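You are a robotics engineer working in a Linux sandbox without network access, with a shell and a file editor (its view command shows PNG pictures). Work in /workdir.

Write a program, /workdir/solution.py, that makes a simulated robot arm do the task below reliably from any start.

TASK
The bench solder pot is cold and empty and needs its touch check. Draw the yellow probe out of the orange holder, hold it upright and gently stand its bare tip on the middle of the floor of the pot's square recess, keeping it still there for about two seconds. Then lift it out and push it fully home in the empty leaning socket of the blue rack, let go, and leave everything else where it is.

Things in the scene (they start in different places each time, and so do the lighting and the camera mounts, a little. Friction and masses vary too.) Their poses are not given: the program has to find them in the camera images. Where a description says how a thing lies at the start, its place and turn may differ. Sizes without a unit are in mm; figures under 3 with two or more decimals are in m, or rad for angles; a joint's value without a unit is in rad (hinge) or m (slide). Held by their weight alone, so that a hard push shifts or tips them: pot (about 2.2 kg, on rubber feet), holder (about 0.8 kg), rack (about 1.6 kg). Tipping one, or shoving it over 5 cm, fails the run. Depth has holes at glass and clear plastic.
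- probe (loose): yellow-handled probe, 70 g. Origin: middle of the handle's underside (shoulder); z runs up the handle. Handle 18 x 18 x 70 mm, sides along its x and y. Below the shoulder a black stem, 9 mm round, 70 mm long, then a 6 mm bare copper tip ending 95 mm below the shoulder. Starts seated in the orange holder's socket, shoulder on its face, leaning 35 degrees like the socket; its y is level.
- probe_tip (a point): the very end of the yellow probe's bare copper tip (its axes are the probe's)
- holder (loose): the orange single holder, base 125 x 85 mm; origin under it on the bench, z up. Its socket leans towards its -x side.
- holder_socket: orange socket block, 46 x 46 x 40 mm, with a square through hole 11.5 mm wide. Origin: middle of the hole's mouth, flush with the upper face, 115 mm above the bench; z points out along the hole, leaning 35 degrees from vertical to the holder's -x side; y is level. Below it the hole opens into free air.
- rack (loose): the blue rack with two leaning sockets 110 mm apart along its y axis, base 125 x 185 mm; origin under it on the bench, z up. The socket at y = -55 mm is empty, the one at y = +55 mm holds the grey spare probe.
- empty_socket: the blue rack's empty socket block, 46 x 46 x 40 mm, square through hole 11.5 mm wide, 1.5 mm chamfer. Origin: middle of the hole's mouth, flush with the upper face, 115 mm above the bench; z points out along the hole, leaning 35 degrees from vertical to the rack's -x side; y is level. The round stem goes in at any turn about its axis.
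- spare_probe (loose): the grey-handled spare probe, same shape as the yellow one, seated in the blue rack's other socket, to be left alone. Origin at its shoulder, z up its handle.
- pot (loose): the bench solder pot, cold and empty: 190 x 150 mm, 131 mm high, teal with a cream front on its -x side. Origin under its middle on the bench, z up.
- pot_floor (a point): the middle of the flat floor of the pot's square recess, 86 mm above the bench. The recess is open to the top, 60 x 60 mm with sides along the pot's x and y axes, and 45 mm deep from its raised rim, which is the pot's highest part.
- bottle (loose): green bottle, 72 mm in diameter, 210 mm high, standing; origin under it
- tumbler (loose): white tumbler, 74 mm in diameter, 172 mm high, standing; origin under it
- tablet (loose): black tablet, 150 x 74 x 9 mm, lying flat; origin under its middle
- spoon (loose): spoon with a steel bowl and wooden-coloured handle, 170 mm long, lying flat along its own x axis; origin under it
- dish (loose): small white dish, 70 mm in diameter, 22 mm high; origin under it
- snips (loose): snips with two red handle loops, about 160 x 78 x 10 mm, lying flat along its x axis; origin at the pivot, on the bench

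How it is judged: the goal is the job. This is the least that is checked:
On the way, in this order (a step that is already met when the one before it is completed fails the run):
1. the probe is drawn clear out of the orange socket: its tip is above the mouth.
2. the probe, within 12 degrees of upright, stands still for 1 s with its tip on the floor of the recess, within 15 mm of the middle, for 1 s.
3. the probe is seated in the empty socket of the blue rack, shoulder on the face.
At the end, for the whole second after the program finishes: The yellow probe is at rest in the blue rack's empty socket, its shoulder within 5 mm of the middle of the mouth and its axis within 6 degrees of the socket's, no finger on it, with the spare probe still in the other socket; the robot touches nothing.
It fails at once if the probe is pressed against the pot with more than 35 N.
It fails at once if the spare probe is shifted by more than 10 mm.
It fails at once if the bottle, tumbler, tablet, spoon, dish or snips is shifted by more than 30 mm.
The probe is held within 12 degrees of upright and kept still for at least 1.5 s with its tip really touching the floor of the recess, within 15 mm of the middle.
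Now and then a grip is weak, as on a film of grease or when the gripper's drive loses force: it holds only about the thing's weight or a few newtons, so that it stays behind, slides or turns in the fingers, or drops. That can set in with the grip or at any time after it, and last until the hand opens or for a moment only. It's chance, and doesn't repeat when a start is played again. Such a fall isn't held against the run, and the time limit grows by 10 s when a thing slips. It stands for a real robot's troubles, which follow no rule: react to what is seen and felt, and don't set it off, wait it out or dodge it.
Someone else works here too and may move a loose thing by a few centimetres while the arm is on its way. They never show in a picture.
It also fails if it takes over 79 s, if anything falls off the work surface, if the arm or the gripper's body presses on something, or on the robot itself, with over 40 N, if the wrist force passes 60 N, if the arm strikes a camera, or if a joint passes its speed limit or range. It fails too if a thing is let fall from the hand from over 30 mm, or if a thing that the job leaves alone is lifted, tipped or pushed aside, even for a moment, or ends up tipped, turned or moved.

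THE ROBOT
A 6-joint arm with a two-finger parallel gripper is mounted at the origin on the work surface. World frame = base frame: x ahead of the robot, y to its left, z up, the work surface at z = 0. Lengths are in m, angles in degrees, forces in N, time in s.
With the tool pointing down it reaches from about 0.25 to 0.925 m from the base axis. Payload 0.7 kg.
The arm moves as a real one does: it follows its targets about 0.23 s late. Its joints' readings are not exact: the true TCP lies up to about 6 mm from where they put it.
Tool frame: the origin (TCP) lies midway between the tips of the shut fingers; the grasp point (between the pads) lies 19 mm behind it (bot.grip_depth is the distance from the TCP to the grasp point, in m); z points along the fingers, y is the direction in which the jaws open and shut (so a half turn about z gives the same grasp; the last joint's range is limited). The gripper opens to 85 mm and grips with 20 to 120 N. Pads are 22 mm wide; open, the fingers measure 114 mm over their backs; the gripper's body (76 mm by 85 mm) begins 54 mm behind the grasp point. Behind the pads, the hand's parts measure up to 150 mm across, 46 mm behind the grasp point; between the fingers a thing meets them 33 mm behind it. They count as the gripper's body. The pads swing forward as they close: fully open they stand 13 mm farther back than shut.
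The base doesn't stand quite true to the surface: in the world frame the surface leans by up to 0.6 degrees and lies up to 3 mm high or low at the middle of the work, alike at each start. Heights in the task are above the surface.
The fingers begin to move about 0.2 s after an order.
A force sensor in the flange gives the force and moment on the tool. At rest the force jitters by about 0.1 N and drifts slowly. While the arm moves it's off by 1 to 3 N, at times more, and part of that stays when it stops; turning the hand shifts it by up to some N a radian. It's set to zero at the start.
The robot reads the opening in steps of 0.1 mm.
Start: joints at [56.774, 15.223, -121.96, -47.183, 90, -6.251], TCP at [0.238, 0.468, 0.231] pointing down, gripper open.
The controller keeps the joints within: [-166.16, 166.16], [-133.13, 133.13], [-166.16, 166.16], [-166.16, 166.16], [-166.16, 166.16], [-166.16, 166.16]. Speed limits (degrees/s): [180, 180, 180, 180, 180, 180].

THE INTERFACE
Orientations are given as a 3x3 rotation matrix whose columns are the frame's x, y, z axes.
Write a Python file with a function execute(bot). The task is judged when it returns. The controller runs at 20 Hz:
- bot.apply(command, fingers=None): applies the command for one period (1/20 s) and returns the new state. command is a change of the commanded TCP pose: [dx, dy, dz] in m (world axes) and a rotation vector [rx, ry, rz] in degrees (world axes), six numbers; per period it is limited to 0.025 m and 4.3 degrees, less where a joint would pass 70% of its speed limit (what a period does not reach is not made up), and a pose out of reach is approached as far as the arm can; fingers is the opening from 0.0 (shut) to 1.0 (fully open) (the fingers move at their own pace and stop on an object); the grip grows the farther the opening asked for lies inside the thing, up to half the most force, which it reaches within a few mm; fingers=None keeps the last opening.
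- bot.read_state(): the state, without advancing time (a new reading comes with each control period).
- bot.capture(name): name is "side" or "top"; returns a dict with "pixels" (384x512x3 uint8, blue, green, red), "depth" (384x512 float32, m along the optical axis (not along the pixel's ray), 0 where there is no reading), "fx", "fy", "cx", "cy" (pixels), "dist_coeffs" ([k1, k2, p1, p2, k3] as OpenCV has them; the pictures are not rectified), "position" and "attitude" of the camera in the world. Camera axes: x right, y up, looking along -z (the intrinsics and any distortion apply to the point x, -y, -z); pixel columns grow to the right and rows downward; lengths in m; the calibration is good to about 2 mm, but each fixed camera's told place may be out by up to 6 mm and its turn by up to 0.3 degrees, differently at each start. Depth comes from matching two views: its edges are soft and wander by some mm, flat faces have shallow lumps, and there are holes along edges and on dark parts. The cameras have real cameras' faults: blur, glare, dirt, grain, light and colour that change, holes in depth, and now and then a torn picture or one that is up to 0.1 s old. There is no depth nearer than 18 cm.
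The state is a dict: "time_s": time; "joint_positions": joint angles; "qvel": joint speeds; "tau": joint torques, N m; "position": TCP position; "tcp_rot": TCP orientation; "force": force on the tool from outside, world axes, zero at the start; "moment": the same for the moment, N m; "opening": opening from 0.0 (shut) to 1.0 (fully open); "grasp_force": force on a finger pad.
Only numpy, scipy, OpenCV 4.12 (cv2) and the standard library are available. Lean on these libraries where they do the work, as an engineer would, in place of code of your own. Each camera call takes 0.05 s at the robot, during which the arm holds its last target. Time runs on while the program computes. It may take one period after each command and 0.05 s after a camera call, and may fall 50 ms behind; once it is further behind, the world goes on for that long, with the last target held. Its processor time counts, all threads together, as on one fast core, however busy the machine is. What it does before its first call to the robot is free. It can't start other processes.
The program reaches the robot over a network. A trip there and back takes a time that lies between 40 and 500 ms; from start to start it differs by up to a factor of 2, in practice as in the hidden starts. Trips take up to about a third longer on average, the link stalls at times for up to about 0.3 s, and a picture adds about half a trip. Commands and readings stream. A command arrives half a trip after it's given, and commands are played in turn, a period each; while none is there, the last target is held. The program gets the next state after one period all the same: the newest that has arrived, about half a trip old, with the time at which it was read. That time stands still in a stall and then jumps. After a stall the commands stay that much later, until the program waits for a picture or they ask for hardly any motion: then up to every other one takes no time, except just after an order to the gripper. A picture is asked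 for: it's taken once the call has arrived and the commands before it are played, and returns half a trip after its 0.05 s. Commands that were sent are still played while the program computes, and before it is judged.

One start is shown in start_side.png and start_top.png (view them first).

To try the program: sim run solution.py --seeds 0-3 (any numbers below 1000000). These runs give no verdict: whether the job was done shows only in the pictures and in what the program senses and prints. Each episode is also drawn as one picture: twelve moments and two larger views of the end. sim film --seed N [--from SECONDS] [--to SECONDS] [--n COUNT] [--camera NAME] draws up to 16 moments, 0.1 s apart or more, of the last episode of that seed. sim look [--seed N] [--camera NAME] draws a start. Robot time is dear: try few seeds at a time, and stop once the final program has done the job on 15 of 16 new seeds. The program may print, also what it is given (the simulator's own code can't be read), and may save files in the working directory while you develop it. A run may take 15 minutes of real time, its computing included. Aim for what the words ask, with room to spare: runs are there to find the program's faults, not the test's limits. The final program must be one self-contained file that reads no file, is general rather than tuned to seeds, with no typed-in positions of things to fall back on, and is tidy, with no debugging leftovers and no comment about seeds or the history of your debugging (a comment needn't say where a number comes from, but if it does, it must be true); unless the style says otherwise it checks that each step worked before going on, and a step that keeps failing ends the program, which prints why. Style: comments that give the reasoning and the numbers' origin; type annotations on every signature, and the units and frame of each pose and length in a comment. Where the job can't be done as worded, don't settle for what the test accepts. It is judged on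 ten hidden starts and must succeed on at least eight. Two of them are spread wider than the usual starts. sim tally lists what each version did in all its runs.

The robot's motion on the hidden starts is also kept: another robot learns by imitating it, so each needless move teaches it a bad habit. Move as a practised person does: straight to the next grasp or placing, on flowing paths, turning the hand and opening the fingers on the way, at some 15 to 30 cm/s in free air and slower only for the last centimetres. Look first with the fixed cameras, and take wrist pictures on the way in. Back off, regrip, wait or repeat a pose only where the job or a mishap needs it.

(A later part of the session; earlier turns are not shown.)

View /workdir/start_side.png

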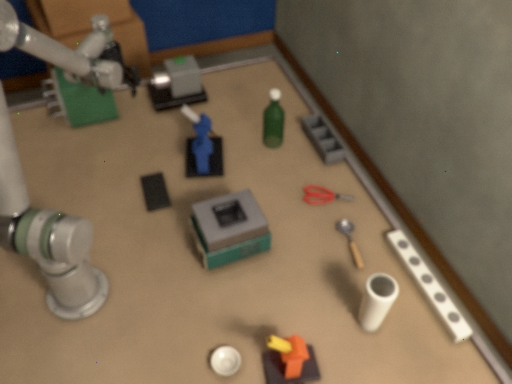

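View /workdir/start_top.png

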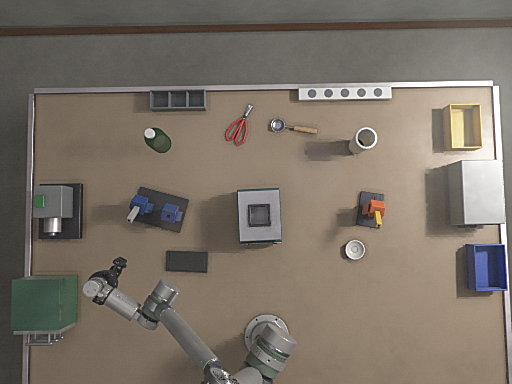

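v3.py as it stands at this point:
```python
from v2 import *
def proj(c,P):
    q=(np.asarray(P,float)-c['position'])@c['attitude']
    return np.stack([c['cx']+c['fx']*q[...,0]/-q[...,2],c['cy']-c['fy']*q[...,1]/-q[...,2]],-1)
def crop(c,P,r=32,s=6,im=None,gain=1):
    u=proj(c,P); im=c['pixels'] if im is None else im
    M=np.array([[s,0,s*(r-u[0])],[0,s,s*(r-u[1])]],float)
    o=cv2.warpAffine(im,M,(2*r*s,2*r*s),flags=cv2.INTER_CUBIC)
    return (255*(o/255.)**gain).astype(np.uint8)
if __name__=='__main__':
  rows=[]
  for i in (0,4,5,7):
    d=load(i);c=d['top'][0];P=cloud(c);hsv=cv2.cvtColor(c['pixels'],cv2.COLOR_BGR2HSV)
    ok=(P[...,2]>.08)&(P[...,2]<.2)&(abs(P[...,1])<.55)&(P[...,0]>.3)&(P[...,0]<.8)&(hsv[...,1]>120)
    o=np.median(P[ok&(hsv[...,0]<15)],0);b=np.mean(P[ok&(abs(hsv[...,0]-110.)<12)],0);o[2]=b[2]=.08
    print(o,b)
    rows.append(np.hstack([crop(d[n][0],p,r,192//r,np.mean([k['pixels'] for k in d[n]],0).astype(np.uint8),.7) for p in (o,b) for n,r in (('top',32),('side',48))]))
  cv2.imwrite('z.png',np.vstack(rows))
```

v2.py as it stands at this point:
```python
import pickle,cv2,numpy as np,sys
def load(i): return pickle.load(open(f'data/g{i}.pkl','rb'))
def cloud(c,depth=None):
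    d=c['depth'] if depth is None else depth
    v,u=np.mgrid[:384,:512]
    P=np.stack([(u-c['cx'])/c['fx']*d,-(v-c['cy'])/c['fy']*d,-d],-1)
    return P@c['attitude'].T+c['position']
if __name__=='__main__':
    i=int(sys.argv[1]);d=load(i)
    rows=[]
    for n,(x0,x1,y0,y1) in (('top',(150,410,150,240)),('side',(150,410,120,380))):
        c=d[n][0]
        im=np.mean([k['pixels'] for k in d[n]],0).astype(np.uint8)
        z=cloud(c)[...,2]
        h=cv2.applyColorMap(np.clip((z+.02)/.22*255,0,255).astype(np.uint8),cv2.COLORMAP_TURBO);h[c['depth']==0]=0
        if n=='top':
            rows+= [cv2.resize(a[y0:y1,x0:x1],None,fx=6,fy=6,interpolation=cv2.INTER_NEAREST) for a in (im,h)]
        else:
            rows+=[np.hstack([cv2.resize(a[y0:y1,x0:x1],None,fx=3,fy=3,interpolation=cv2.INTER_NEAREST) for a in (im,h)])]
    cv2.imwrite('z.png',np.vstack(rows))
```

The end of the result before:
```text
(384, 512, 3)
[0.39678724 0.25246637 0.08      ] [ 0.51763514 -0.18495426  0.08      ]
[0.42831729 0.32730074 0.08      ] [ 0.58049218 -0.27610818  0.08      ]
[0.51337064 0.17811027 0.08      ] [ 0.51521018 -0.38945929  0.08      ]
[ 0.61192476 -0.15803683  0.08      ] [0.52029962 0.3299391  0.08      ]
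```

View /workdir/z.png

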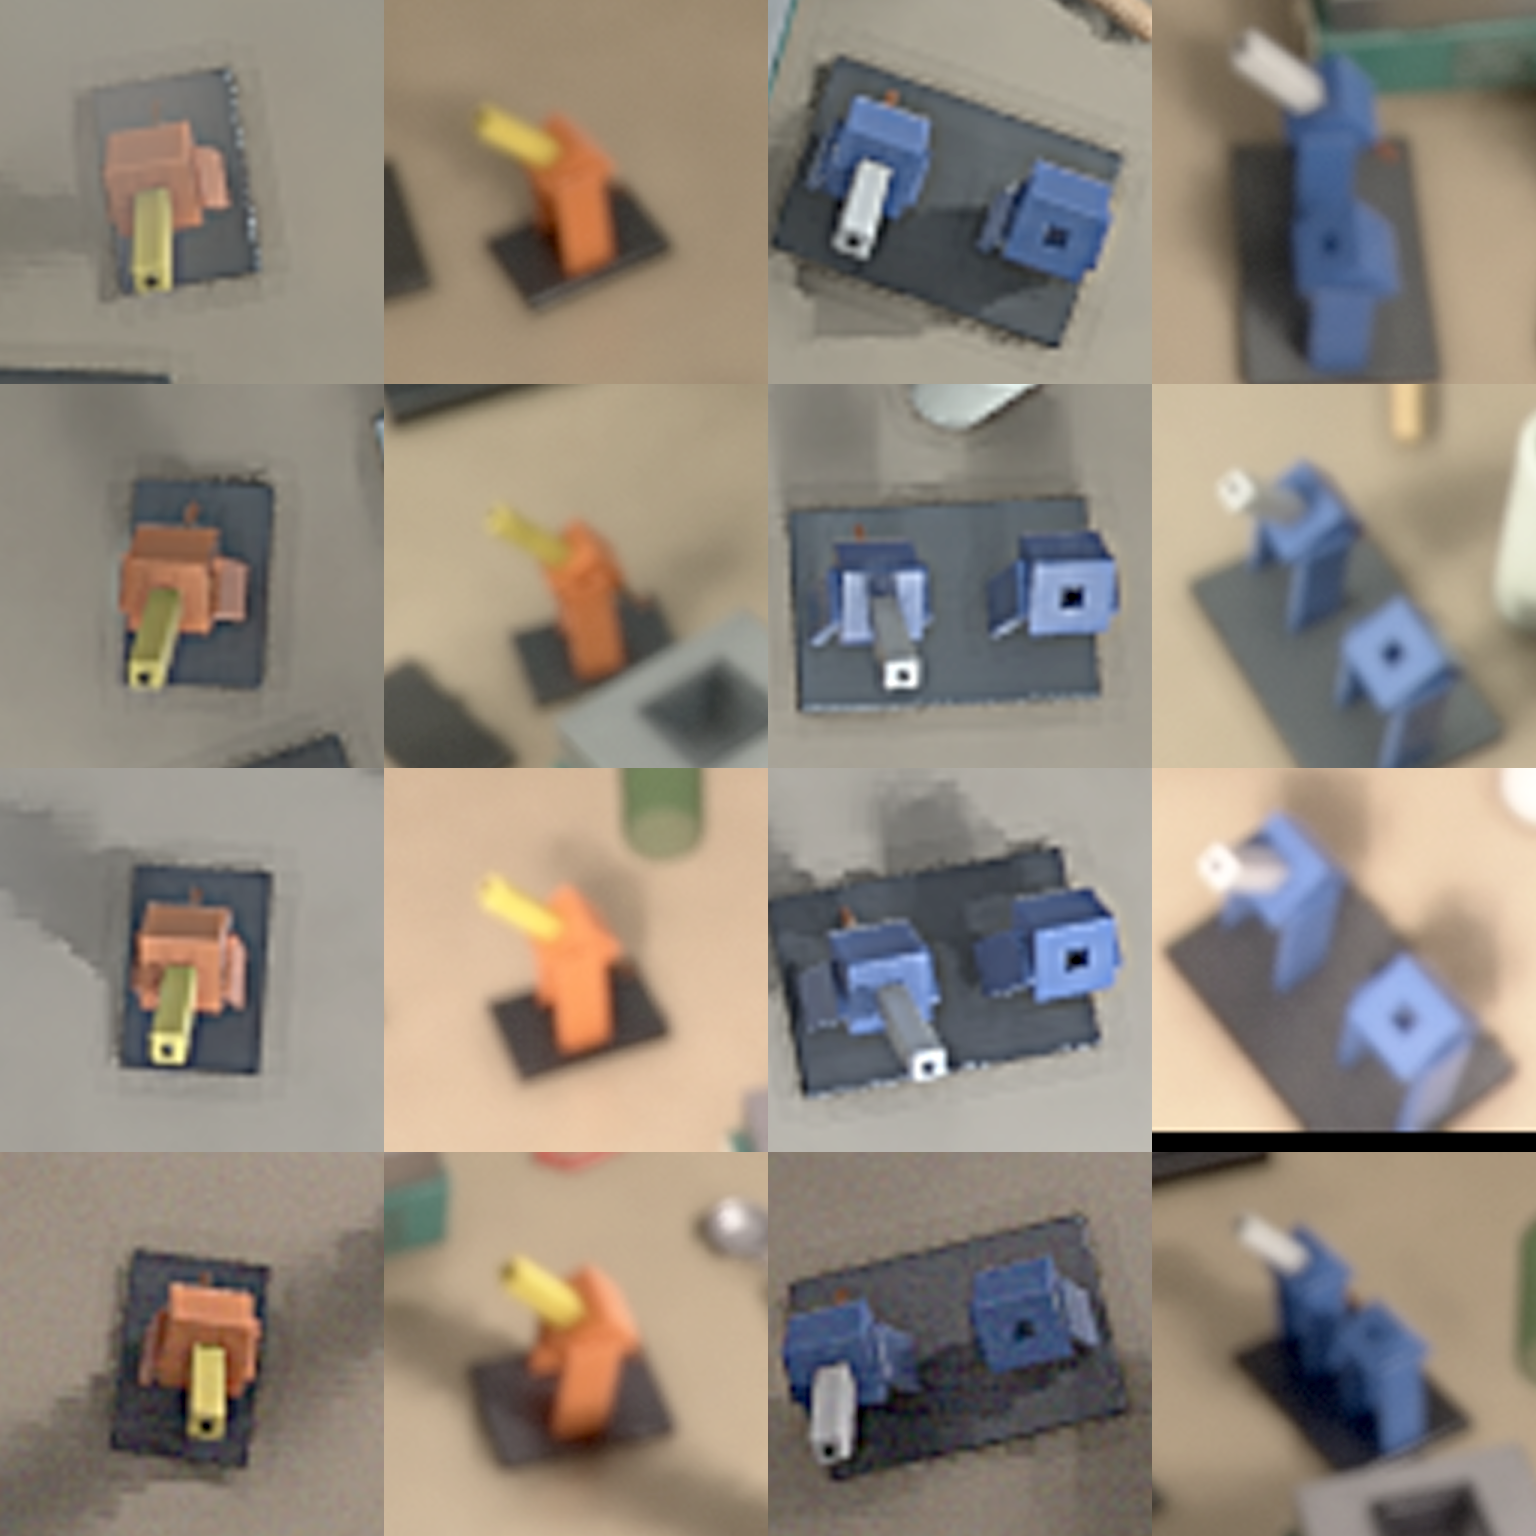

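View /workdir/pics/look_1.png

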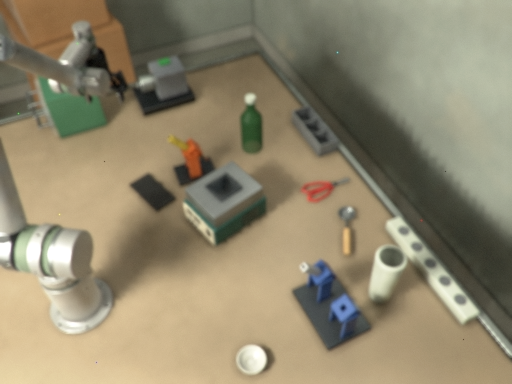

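```bash
cd /workdir; cat > v4.py <<'E'
from v3 import *
rows=[]
for i in (0,4,5,7):
    d=load(i);c=d['top'][0];P=cloud(c)
    ok=(P[...,2]>.1)&(P[...,2]<.15)&(abs(P[...,1])<.55)&(P[...,0]>.3)&(P[...,0]<.8)
    m=cv2.morphologyEx(ok.astype(np.uint8),cv2.MORPH_CLOSE,np.ones((3,3)))
    n,l,s,_=cv2.connectedComponentsWithStats(m);k=1+np.argmax(s[1:,4]);o=P[(l==k)&ok].mean(0);print(o);o[2]=.09
    hand=d['state']['position']+[0,0,.06]
    rows.append(np.hstack([crop(d[n][0],p,r,192//r,np.mean([k['pixels'] for k in d[n]],0).astype(np.uint8),.7) for p in (o,hand) for n,r in (('top',38.4),('side',64 if p is o else 48)) for r in [48 if r==38.4 else r]]))
cv2.imwrite('z.png',np.vstack(rows))
E
python3 v4.py
```

View /workdir/z.png

```text
[ 0.66545957 -0.02628386  0.12842369]
[0.44953693 0.12210981 0.12989973]
[ 0.61115558 -0.11043491  0.12541999]
[0.4942696  0.070633   0.12630635]
```

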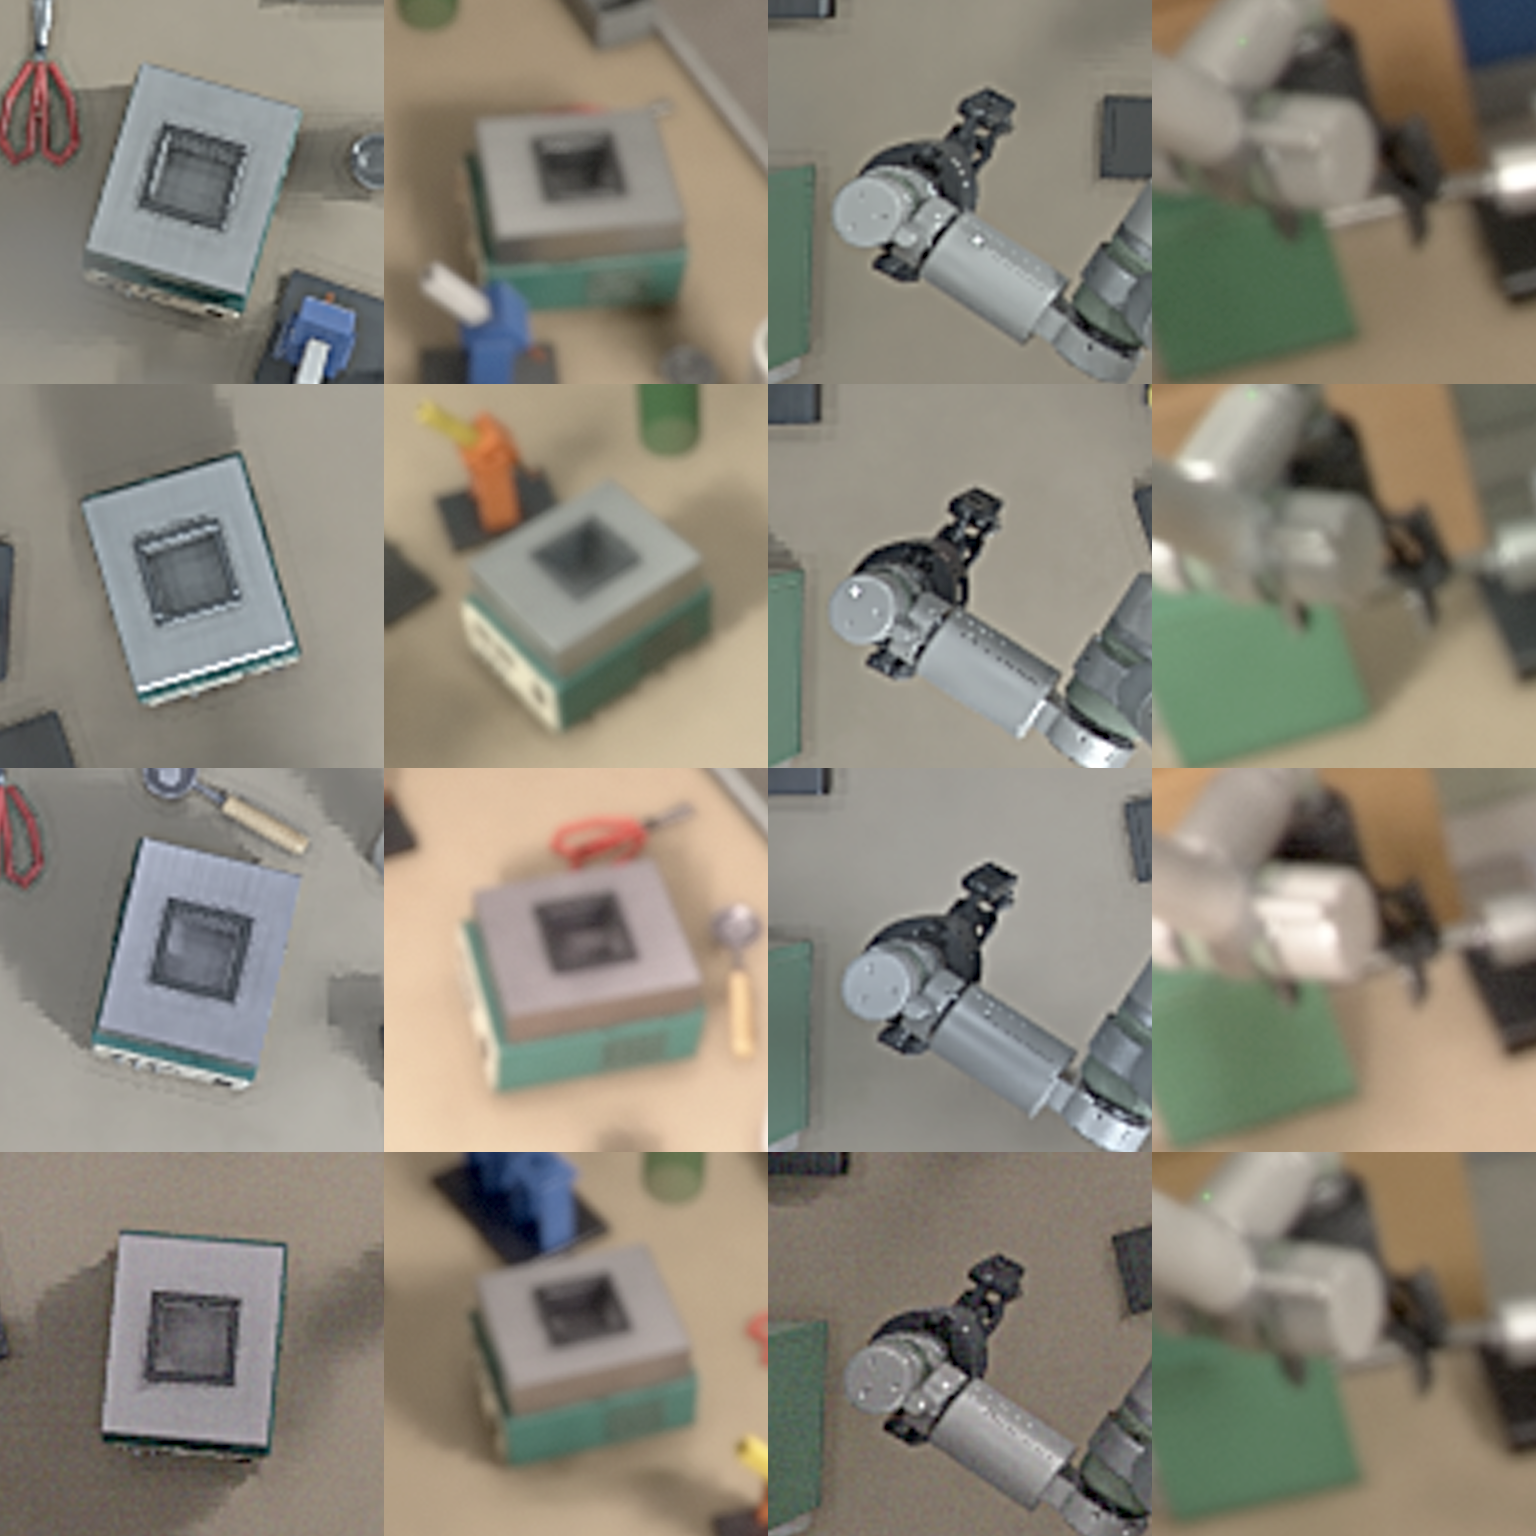

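```bash
cd /workdir; cat > eng.py <<'E'
import numpy as np, cv2
from scipy.spatial.transform import Rotation as Rot
cv2.setNumThreads(1)
def frame(p=(0,0,0),rv=(0,0,0)):
    T=np.eye(4);T[:3,:3]=cv2.Rodrigues(np.array(rv,float))[0];T[:3,3]=p;return T
def box(c,s,rv=(0,0,0)):
    return frame(np.array(c)/1e3,rv)@np.diag([*(np.array(s)/2e3),1])
CUBE=np.array([[x,y,z,1] for x in(-1,1) for y in(-1,1) for z in(-1,1)],float)
FACES=np.array([[[0,1,3,2],[4,5,7,6]],[[0,1,5,4],[2,3,7,6]],[[0,2,6,4],[1,3,7,5]]])
S=4
class View:
    def __init__(s,c,name):
        s.name=name;s.img=c['pixels'].astype(np.float32);s.pos=np.array(c['position']);s.R=np.array(c['attitude'])
        s.f=np.array([c['fx'],-c['fy']]);s.c=np.array([c['cx'],c['cy']]);s.blur={'top':.45,'side':1.3}[name]
    def project(s,P):
        q=(P-s.pos)@s.R;return s.c+s.f*q[...,:2]/-q[...,2:]
def corners(B): return (CUBE@B.transpose(0,2,1))[...,:3]
def order(v,B):
    P=corners(B);ax=B[:,:3,:3]/np.linalg.norm(B[:,:3,:3],axis=1,keepdims=True)
    ax=np.concatenate([ax,-ax],2)
    n=len(B);i=np.arange(n)
    t=np.einsum('jkd,ida->ijka',P,ax);hi=t[i,i].max(1)
    gap=t.min(2)-hi[:,None]
    a=gap.argmax(2);g=gap.max(2)
    out=np.take_along_axis((v.pos@ax>hi),a,1)
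    front=np.where(g>=g.T,out,~out.T)  # j in front of i
    u=v.project(P);lo,up=u.min(1),u.max(1)
    front&=((lo[:,None]<up[None])&(up[:,None]>lo[None])).all(2);front[i,i]=False
    left=list(i);res=[]
    while left:
        k=left[np.argmin(front[np.ix_(left,left)].sum(0))];left.remove(k);res.append(k)
    return res
class Patch:
    def __init__(s,v,B,focus=None,margin=7,soft=0.6):
        s.v=v;u=v.project(corners(B if focus is None else focus)).reshape(-1,2)
        s.lo=np.clip(np.floor(u.min(0))-margin,0,(500,372)).astype(int);hi=np.clip(np.ceil(u.max(0))+margin,s.lo+12,(512,384)).astype(int)
        s.w,s.h=hi-s.lo;s.order=order(v,B);s.L=3*len(B)+1
        s.raw=v.img[s.lo[1]:hi[1],s.lo[0]:hi[0]]
        s.cell=(np.arange(s.h*S)[:,None]//S*s.w+np.arange(s.w*S)//S)*s.L
        s.setsoft(soft)
    def setsoft(s,soft):
        s.soft=soft;s.obs=s.band(s.raw,soft);s.wt=np.ones(s.w*s.h,np.float32)
    def band(s,a,sig):
        a=cv2.GaussianBlur(a,(0,0),sig,borderType=cv2.BORDER_REPLICATE)
        k=int(2*round(3+s.soft*1.5)+1)
        return (a-.9*cv2.blur(a,(k,k),borderType=cv2.BORDER_REPLICATE)).reshape(s.w*s.h,-1)
    def labels(s,B):
        u=np.rint(((s.v.project(corners(B))-s.lo+.5)*S-.5)*16).astype(np.int32)
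        eye=np.linalg.inv(B)@np.append(s.v.pos,1)
        im=np.zeros((s.h*S,s.w*S),np.uint8)
        for b in s.order:
            for a in range(3):
                if abs(eye[b,a])>1: cv2.fillConvexPoly(im,u[b,FACES[a,int(eye[b,a]>0)]],int(1+3*b+a),cv2.LINE_8,4)
        return im
    def shade(s,B):
        cov=(np.bincount((s.cell+s.labels(B)).ravel(),minlength=s.w*s.h*s.L).astype(np.float32)/S**2).reshape(s.h,s.w,s.L)
        used=np.flatnonzero(cov.sum((0,1))>0)
        cov=np.ascontiguousarray(cov[...,used])
        A=s.band(cov,np.hypot(s.soft,s.v.blur))
        flat=cov.reshape(s.w*s.h,-1);mean=flat.T@s.raw.reshape(-1,3)/flat.sum(0)[:,None]
        for _ in range(2):
            Aw=A*s.wt[:,None];col=np.linalg.solve(Aw.T@A+.05*np.eye(len(used),dtype=np.float32),Aw.T@s.obs+.05*mean)
            s.res=s.obs-A@col;e=(s.res**2).sum(1);s.scale=max(np.median(e)*4,12)
            s.wt=1/(1+e/s.scale)
        s.A=A;s.e=e
        s.col=np.zeros((256,3),np.float32);s.col[:]=col[0];s.col[used]=col
    def paint(s,B):
        im=cv2.LUT(cv2.merge([s.labels(B)]*3),s.col.reshape(256,1,3))
        return cv2.resize(im,(s.w,s.h),interpolation=cv2.INTER_AREA)
    def jac(s,build,x,steps):
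        J=[]
        for d in np.diag(steps):
            J.append(s.band(s.paint(build(x+d))-s.paint(build(x-d)),np.hypot(s.soft,s.v.blur))/2)
        J=np.stack(J,-1)
        Aw=s.A*s.wt[:,None];n=len(J)
        J=J-(s.A@np.linalg.solve(Aw.T@s.A+.05*np.eye(s.A.shape[1],dtype=np.float32),Aw.T@J.reshape(n,-1))).reshape(J.shape)
        Jw=(J*s.wt[:,None,None]).reshape(n*3,-1)/s.scale
        return Jw.T@J.reshape(n*3,-1),Jw.T@s.res.ravel()
    def show(s,B,k=5):
        a=cv2.resize(s.raw,None,fx=k,fy=k,interpolation=cv2.INTER_CUBIC)
        m=cv2.resize(cv2.GaussianBlur(s.paint(B),(0,0),s.v.blur),None,fx=k,fy=k,interpolation=cv2.INTER_CUBIC)
        r=cv2.resize(s.res.reshape(s.h,s.w,3)*3+128,None,fx=k,fy=k,interpolation=cv2.INTER_CUBIC)
        l=cv2.resize(s.labels(B),a.shape[1::-1],interpolation=cv2.INTER_NEAREST);e=cv2.morphologyEx(l,cv2.MORPH_GRADIENT,np.ones((2,2)))>0
        o=a.copy();o[e]=o[e]*.4+np.array([0,150,0])
        return np.clip(np.hstack([o,m,r]),0,255).astype(np.uint8)
def fit(v,build,x,steps,softs=(2,2,1.2,1.2,.6,.6,.6),focus=None):
    x=np.array(x,float);p=Patch(v,build(x),focus)
    for so in softs:
        if so!=p.soft:p.setsoft(so)
        p.shade(build(x));H,g=p.jac(build,x,steps)
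        x=x+np.clip(1.3*np.linalg.solve(H+1e-2*np.eye(len(x)),g),-4,4)*steps
    p.shade(build(x))
    return x,p
LEAN=np.radians(35)
G=dict(bt=8,mx=-10,cw=40,ct=6,cx=0,ch=105,cy=26,hole=12.5,bl=125,lean=35,  ptx=4,ptl=165,ptw=140,pth=125,pbh=80,rim=74,rx=0)
def probe():
    return [box((0,0,35),(18,18,70)),box((0,0,70.2),(6,6,.4)),box((0,0,-35),(8,8,70)),box((0,0,-82.5),(5.3,5.3,25))]
def socket(g,y=0): return frame((g['mx']/1e3,y/1e3,.115),(0,-LEAN,0))
def station(g,y,full):
    M=socket(g,y)
    b=[M@box((0,0,-20),(46,46,40))]+[box((g['cx'],y+s*(23+g['ct']/2),(g['ch']+g['bt'])/2),(g['cw'],g['ct'],g['ch']-g['bt'])) for s in(-1,1)]
    if full:
        M=M@frame(rv=(0,np.radians(35-g['lean']),0));p=probe()
        b+=[M@p[0],M@p[1],M@box((0,0,-55),(8,8,30)),M@p[3]]
    else: b+=[M@box((0,0,.1),(g['hole'],g['hole'],.2))]
    return b
def holder(g): return np.array([box((0,0,g['bt']/2),(g['bl'],85,g['bt']))]+station(g,0,True))
def rack(g): return np.array([box((0,0,g['bt']/2),(g['bl'],185,g['bt']))]+station(g,-55,False)+station(g,55,True))
def pot(g): return np.array([box((0,0,g['pbh']/2+3),(190,150,g['pbh']-6)),box((g['ptx'],0,(g['pth']+g['pbh'])/2),(g['ptl'],g['ptw'],g['pth']-g['pbh'])),
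   box((g['rx'],0,(131+g['pth'])/2),(g['rim'],g['rim'],131-g['pth'])),box((g['rx'],0,131.1),(60,60,.2))])
def place(x): return frame((x[0],x[1],0),(0,0,x[2]))
def mosaic(ims,ncol):
    h=max(i.shape[0] for i in ims);w=max(i.shape[1] for i in ims)
    ims=[cv2.copyMakeBorder(i,0,h-i.shape[0],0,w-i.shape[1],0) for i in ims];ims+=[ims[0]*0]*(-len(ims)%ncol)
    return np.vstack([np.hstack(ims[i:i+ncol]) for i in range(0,len(ims),ncol)])
E
cat > cal.py <<'E'
from eng import *
from v2 import load,cloud
import time,pickle
def coarse(c):
    P=cloud(c);hsv=cv2.cvtColor(c['pixels'],cv2.COLOR_BGR2HSV).astype(int)
    ok=(P[...,2]>.07)&(P[...,2]<.2)&(abs(P[...,1])<.6)&(P[...,0]>.3)&(P[...,0]<.8)
    o=np.median(P[ok&(hsv[...,1]>100)&(hsv[...,0]<15)],0);ye=np.median(P[ok&(hsv[...,1]>100)&(abs(hsv[...,0]-27)<8)],0)
    B=P[ok&(hsv[...,1]>100)&(abs(hsv[...,0]-110.)<12)][:,:2];b=B.mean(0);ax=np.linalg.svd(B-b,full_matrices=False)[2][0];ax*=np.sign(ax[1])
    m=cv2.morphologyEx((ok&(P[...,2]<.15)&(P[...,2]>.1)).astype(np.uint8),cv2.MORPH_CLOSE,np.ones((3,3)))
    n,l,s,_=cv2.connectedComponentsWithStats(m);k=1+np.argmax(s[1:,4]);Q=P[(l==k)&ok&(P[...,2]>.1)][:,:2]
    r=cv2.minAreaRect(Q.astype(np.float32))
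    return dict(holder=[*o[:2],np.arctan2(*(o-ye)[1::-1])],rack=[*b,np.arctan2(-ax[0],ax[1])],pot=[*r[0],np.radians((r[2]+45)%90-45)])
ST=np.array([.0015,.0015,.02])
mods=dict(holder=holder,rack=rack,pot=pot)
if __name__=='__main__':
  items=[]
  for i in range(10):
    d=load(i);co=coarse(d['top'][0])
    for k in mods:
        B=mods[k](G);x=co[k]
        for n in('top','side'):
            c=dict(d[n][0]);c['pixels']=np.median([q['pixels'] for q in d[n]],0)
            v=View(c,n);t=time.process_time();x,p=fit(v,lambda x:place(x)@B,x,ST,(3,3,3,2,2,2,1.2,1.2,.6,.6,.6))
            items.append([i,k,n,v,x])
        print(i,k,np.round(co[k]*np.array([1e3,1e3,57.3]),1),np.round(items[-2][4]*[1e3,1e3,57.3],1),np.round((x-items[-2][4])*[1e3,1e3,57.3],1),round(time.process_time()-t,3))
  g=dict(G)
  for keys,names in ((['bt','mx','cw','ct','cx','ch','hole','lean'],('holder','rack')),(['ptx','ptl','ptw','pth','pbh','rim','rx'],('pot',))):
    for it in range(14):
        Hs=0;gs=0;sol=[]
        for I in items:
            if I[1] not in names: continue
            build=lambda z:place(z)@mods[I[1]]({**g,**dict(zip(keys,z[3:]))})
            z=np.r_[I[4],[g[k] for k in keys]];p=Patch(I[3],build(z),soft=1.5 if it<6 else .6);p.shade(build(z));p.shade(build(z))
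            H,b=p.jac(build,z,np.r_[ST,[1.]*len(keys)]);K=np.linalg.inv(H[:3,:3])
            Hs=Hs+H[3:,3:]-H[3:,:3]@K@H[:3,3:];gs=gs+b[3:]-H[3:,:3]@K@b[:3];sol.append((I,K,b[:3],H[:3,3:]))
        dz=1.5*np.linalg.solve(Hs+np.eye(len(keys)),gs)
        for k,e in zip(keys,dz):g[k]+=e
        for I,K,b,C in sol:I[4]=I[4]+K@(1.5*b-C@dz)*ST
        print({k:round(float(g[k]),1) for k in keys})
  for a,b in zip(items[::2],items[1::2]):print(a[:2],np.round((b[4]-a[4])*[1e3,1e3,57.3],1))
  pickle.dump((g,items),open('cal.pkl','wb'))
  ims=[]
  for I in items[6:12]+items[24:30]:
    B=place(I[4])@mods[I[1]](g);p=Patch(I[3],B);p.shade(B);ims.append(p.show(B,3))
  cv2.imwrite('z.png',mosaic(ims,2))
E
OMP_NUM_THREADS=1 python3 cal.py
```

View /workdir/z.png

```text
0 holder [407.  260.8  -6.4] [403.3 272.2   9.2] [-10.4  -3.5  -1.8] 0.045
0 rack [ 518.1 -184.5  -21.7] [ 518.7 -185.3  -20.1] [-9.6 -0.1  1.1] 0.081
0 pot [666.7 -26.7 -18.1] [672.4 -25.2 -17. ] [-7.9 -1.9 -0.1] 0.056
1 holder [438.1 292.  -31.9] [434.9 298.3 -12.4] [ 0.1 -2.7 -1.9] 0.04
1 rack [ 558.9 -345.6   -2.1] [ 5.593e+02 -3.435e+02  4.000e-01] [-0.4  6.7  0.5] 0.113
1 pot [498.3   7.8   1.5] [501.3   9.    2.8] [-4.6  0.3  0.5] 0.07
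2 holder [550.5 393.6 -35.1] [548.3 404.8 -16.4] [-3.5  0.4 -0.5] 0.037
2 rack [ 596.6 -277.1    9.4] [ 595.1 -271.8   10. ] [1.5 2.5 0.8] 0.097
2 pot [ 6.005e+02 -1.330e+01  2.000e-01] [ 6.03e+02 -1.47e+01 -3.00e-01] [-5.5 -0.   1.2] 0.065
3 holder [587.5 364.5 -17.1] [585.6 369.8 -16.2] [-2.5  3.9 -3. ] 0.037
3 rack [ 614.3 -227.8   24.7] [ 611.4 -244.3   13. ] [ 1.2  7.4 -9.4] 0.097
3 pot [468.2  15.9 -13.4] [469.   17.7 -13.7] [-2.8  3.5  0.1] 0.058
4 holder [428.  325.5 -19.2] [425.5 335.   -3.5] [  2.2 -13.6   7.5] 0.043
4 rack [ 575.8 -289.2   -1.7] [ 570.8 -278.     1.7] [  4.5 -15.5  -0.1] 0.122
4 pot [452.  124.   14.8] [448.9 124.4  15.6] [  6.9 -16.4  -0.7] 0.078
5 holder [513.5 178.   -9.3] [512.9 181.6  -4.1] [-1.1  4.  -0.2] 0.048
5 rack [ 514.7 -387.1   -0.6] [ 513.7 -391.1    9.3] [3.  2.8 0.4] 0.104
5 pot [ 612.3 -111.3  -14.2] [ 615.  -113.8  -14.5] [2.8 3.7 0.4] 0.071
6 holder [550.4 173.3  13.3] [548.  173.4  13.4] [-6.9  5.9 -1.5] 0.046
6 rack [ 403.  -284.2   -8.4] [ 403.2 -275.5   -8.7] [-4.2  6.7  0.3] 0.105
6 pot [519.4 -60.2 -10.2] [521.4 -59.8  -8.9] [-2.9  5.6 -0.5] 0.071
7 holder [ 612.4 -158.    -2. ] [ 611.5 -162.5   -7.4] [ 3.3  9.6 -0.2] 0.05
7 rack [520.7 328.5  -5.2] [523.5 344.   14.5] [ 4.7  8.9 -0.3] 0.082
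7 pot [495.5  68.4  -3.6] [494.7  69.7  -4. ] [ 7.6  9.4 -0.1] 0.067
8 holder [ 549.8 -233.2    3.3] [ 545.6 -240.4   -6.1] [-4.4 -2.6  2.5] 0.053
8 rack [500.4 165.7 -12.6] [502.  176.5  -9.6] [-4.  -6.6  1. ] 0.081
8 pot [534.  -57.4  10.8] [531.5 -59.4   9.8] [-5.3 -6.3  0.1] 0.082
9 holder [ 446.5 -179.7   26. ] [ 445.6 -185.4   15.8] [-11.7   5.1   1.3] 0.057
9 rack [542.7 195.2  -8.1] [542.9 208.8 -17.4] [-15.2   2.4   0.2] 0.072
9 pot [623.6 -13.8   8.3] [625.2 -13.1   9.4] [-12.4   3.7   0.3] 0.082
{'bt': 11.8, 'mx': -11.6, 'cw': 35.9, 'ct': 5.6, 'cx': -3.1, 'ch': 105.1, 'hole': 11.7, 'lean': 37.0}
{'bt': 12.9, 'mx': -11.7, 'cw': 35.7, 'ct': 5.5, 'cx': -3.4, 'ch': 105.3, 'hole': 11.0, 'lean': 37.9}
{'bt': 13.5, 'mx': -11.8, 'cw': 35.6, 'ct': 5.6, 'cx': -3.6, 'ch': 106.1, 'hole': 11.0, 'lean': 38.2}
{'bt': 13.8, 'mx': -11.9, 'cw': 35.7, 'ct': 5.6, 'cx': -3.6, 'ch': 106.9, 'hole': 11.0, 'lean': 38.4}
{'bt': 14.0, 'mx': -11.8, 'cw': 35.6, 'ct': 5.6, 'cx': -3.6, 'ch': 107.2, 'hole': 10.9, 'lean': 38.5}
{'bt': 14.2, 'mx': -11.8, 'cw': 35.7, 'ct': 5.6, 'cx': -3.6, 'ch': 107.2, 'hole': 10.8, 'lean': 38.5}
{'bt': 13.1, 'mx': -11.9, 'cw': 35.6, 'ct': 5.6, 'cx': -3.7, 'ch': 106.9, 'hole': 11.0, 'lean': 38.7}
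{'bt': 12.6, 'mx': -12.0, 'cw': 35.6, 'ct': 5.6, 'cx': -3.7, 'ch': 106.8, 'hole': 10.9, 'lean': 38.8}
{'bt': 12.3, 'mx': -12.1, 'cw': 35.6, 'ct': 5.6, 'cx': -3.8, 'ch': 106.6, 'hole': 10.9, 'lean': 38.9}
{'bt': 12.1, 'mx': -12.1, 'cw': 35.5, 'ct': 5.6, 'cx': -3.8, 'ch': 106.6, 'hole': 10.9, 'lean': 38.9}
{'bt': 12.0, 'mx': -12.1, 'cw': 35.5, 'ct': 5.6, 'cx': -3.7, 'ch': 106.4, 'hole': 10.9, 'lean': 38.9}
{'bt': 11.9, 'mx': -12.1, 'cw': 35.5, 'ct': 5.6, 'cx': -3.7, 'ch': 106.0, 'hole': 10.9, 'lean': 38.9}
{'bt': 11.8, 'mx': -12.1, 'cw': 35.5, 'ct': 5.6, 'cx': -3.7, 'ch': 106.1, 'hole': 11.0, 'lean': 38.9}
{'bt': 11.9, 'mx': -12.1, 'cw': 35.5, 'ct': 5.6, 'cx': -3.7, 'ch': 106.0, 'hole': 11.1, 'lean': 38.9}
{'ptx': 1.4, 'ptl': 165.3, 'ptw': 141.4, 'pth': 124.2, 'pbh': 85.4, 'rim': 76.5, 'rx': 0.7}
{'ptx': 0.8, 'ptl': 167.7, 'ptw': 141.7, 'pth': 124.3, 'pbh': 86.1, 'rim': 76.7, 'rx': 0.5}
{'ptx': 0.3, 'ptl': 168.8, 'ptw': 141.6, 'pth': 124.7, 'pbh': 86.3, 'rim': 76.8, 'rx': 0.7}
{'ptx': 0.1, 'ptl': 169.4, 'ptw': 141.4, 'pth': 124.5, 'pbh': 86.1, 'rim': 76.9, 'rx': 0.9}
{'ptx': -0.1, 'ptl': 169.2, 'ptw': 141.4, 'pth': 124.6, 'pbh': 85.5, 'rim': 76.9, 'rx': 0.8}
{'ptx': -0.1, 'ptl': 169.2, 'ptw': 141.2, 'pth': 124.5, 'pbh': 84.9, 'rim': 76.9, 'rx': 0.8}
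{'ptx': -0.5, 'ptl': 169.2, 'ptw': 141.4, 'pth': 123.8, 'pbh': 84.4, 'rim': 76.0, 'rx': 0.3}
{'ptx': -0.5, 'ptl': 169.2, 'ptw': 141.4, 'pth': 123.1, 'pbh': 84.2, 'rim': 75.6, 'rx': 0.2}
{'ptx': -0.4, 'ptl': 169.0, 'ptw': 141.4, 'pth': 122.9, 'pbh': 84.3, 'rim': 75.5, 'rx': 0.2}
{'ptx': -0.4, 'ptl': 169.0, 'ptw': 141.4, 'pth': 122.9, 'pbh': 84.3, 'rim': 75.5, 'rx': 0.2}
{'ptx': -0.4, 'ptl': 169.0, 'ptw': 141.4, 'pth': 122.7, 'pbh': 83.9, 'rim': 75.4, 'rx': 0.2}
{'ptx': -0.5, 'ptl': 169.0, 'ptw': 141.4, 'pth': 122.6, 'pbh': 83.4, 'rim': 75.4, 'rx': 0.1}
{'ptx': -0.5, 'ptl': 169.0, 'ptw': 141.5, 'pth': 122.6, 'pbh': 83.3, 'rim': 75.4, 'rx': 0.1}
{'ptx': -0.5, 'ptl': 169.1, 'ptw': 141.5, 'pth': 122.6, 'pbh': 83.2, 'rim': 75.4, 'rx': 0.1}
[0, 'holder'] [-9.6 -5.7  0. ]
[0, 'rack'] [-8.1 -0.3  0.4]
[0, 'pot'] [-8.6 -0.2  0.2]
[1, 'holder'] [ 0.1 -3.5  0.3]
[1, 'rack'] [0.6 5.5 0.2]
[1, 'pot'] [2.  2.5 0.1]
[2, 'holder'] [-2.8 -1.6 -0.2]
[2, 'rack'] [2.7 1.1 0.4]
[2, 'pot'] [2.5 2.  1.2]
[3, 'holder'] [-3.9  3.   0.1]
[3, 'rack'] [ 10.2   5.1 -12.7]
[3, 'pot'] [-1.3  5.5  0.2]
[4, 'holder'] [  3.8 -19.3   2.6]
[4, 'rack'] [  3.9 -15.6   0.3]
[4, 'pot'] [  3.9 -16.2  -0.4]
[5, 'holder'] [-1.4  0.6  0.7]
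[5, 'rack'] [3.5 2.3 0.3]
[5, 'pot'] [3.3 5.  0.5]
[6, 'holder'] [-5.2  4.2 -0.2]
[6, 'rack'] [-3.9  6.5 -0.1]
[6, 'pot'] [-3.7  7.6 -0.1]
[7, 'holder'] [ 4.   7.9 -0.5]
[7, 'rack'] [ 5.7  6.2 -0.5]
[7, 'pot'] [ 5.4 10.6 -0. ]
[8, 'holder'] [-2.3 -4.3 -0. ]
[8, 'rack'] [-3.8 -6.1  0.8]
[8, 'pot'] [-1.8 -3.8  0.2]
[9, 'holder'] [-11.6   3.4   0.4]
[9, 'rack'] [-15.3   2.5   0.3]
[9, 'pot'] [-13.6   4.7   0.5]
```

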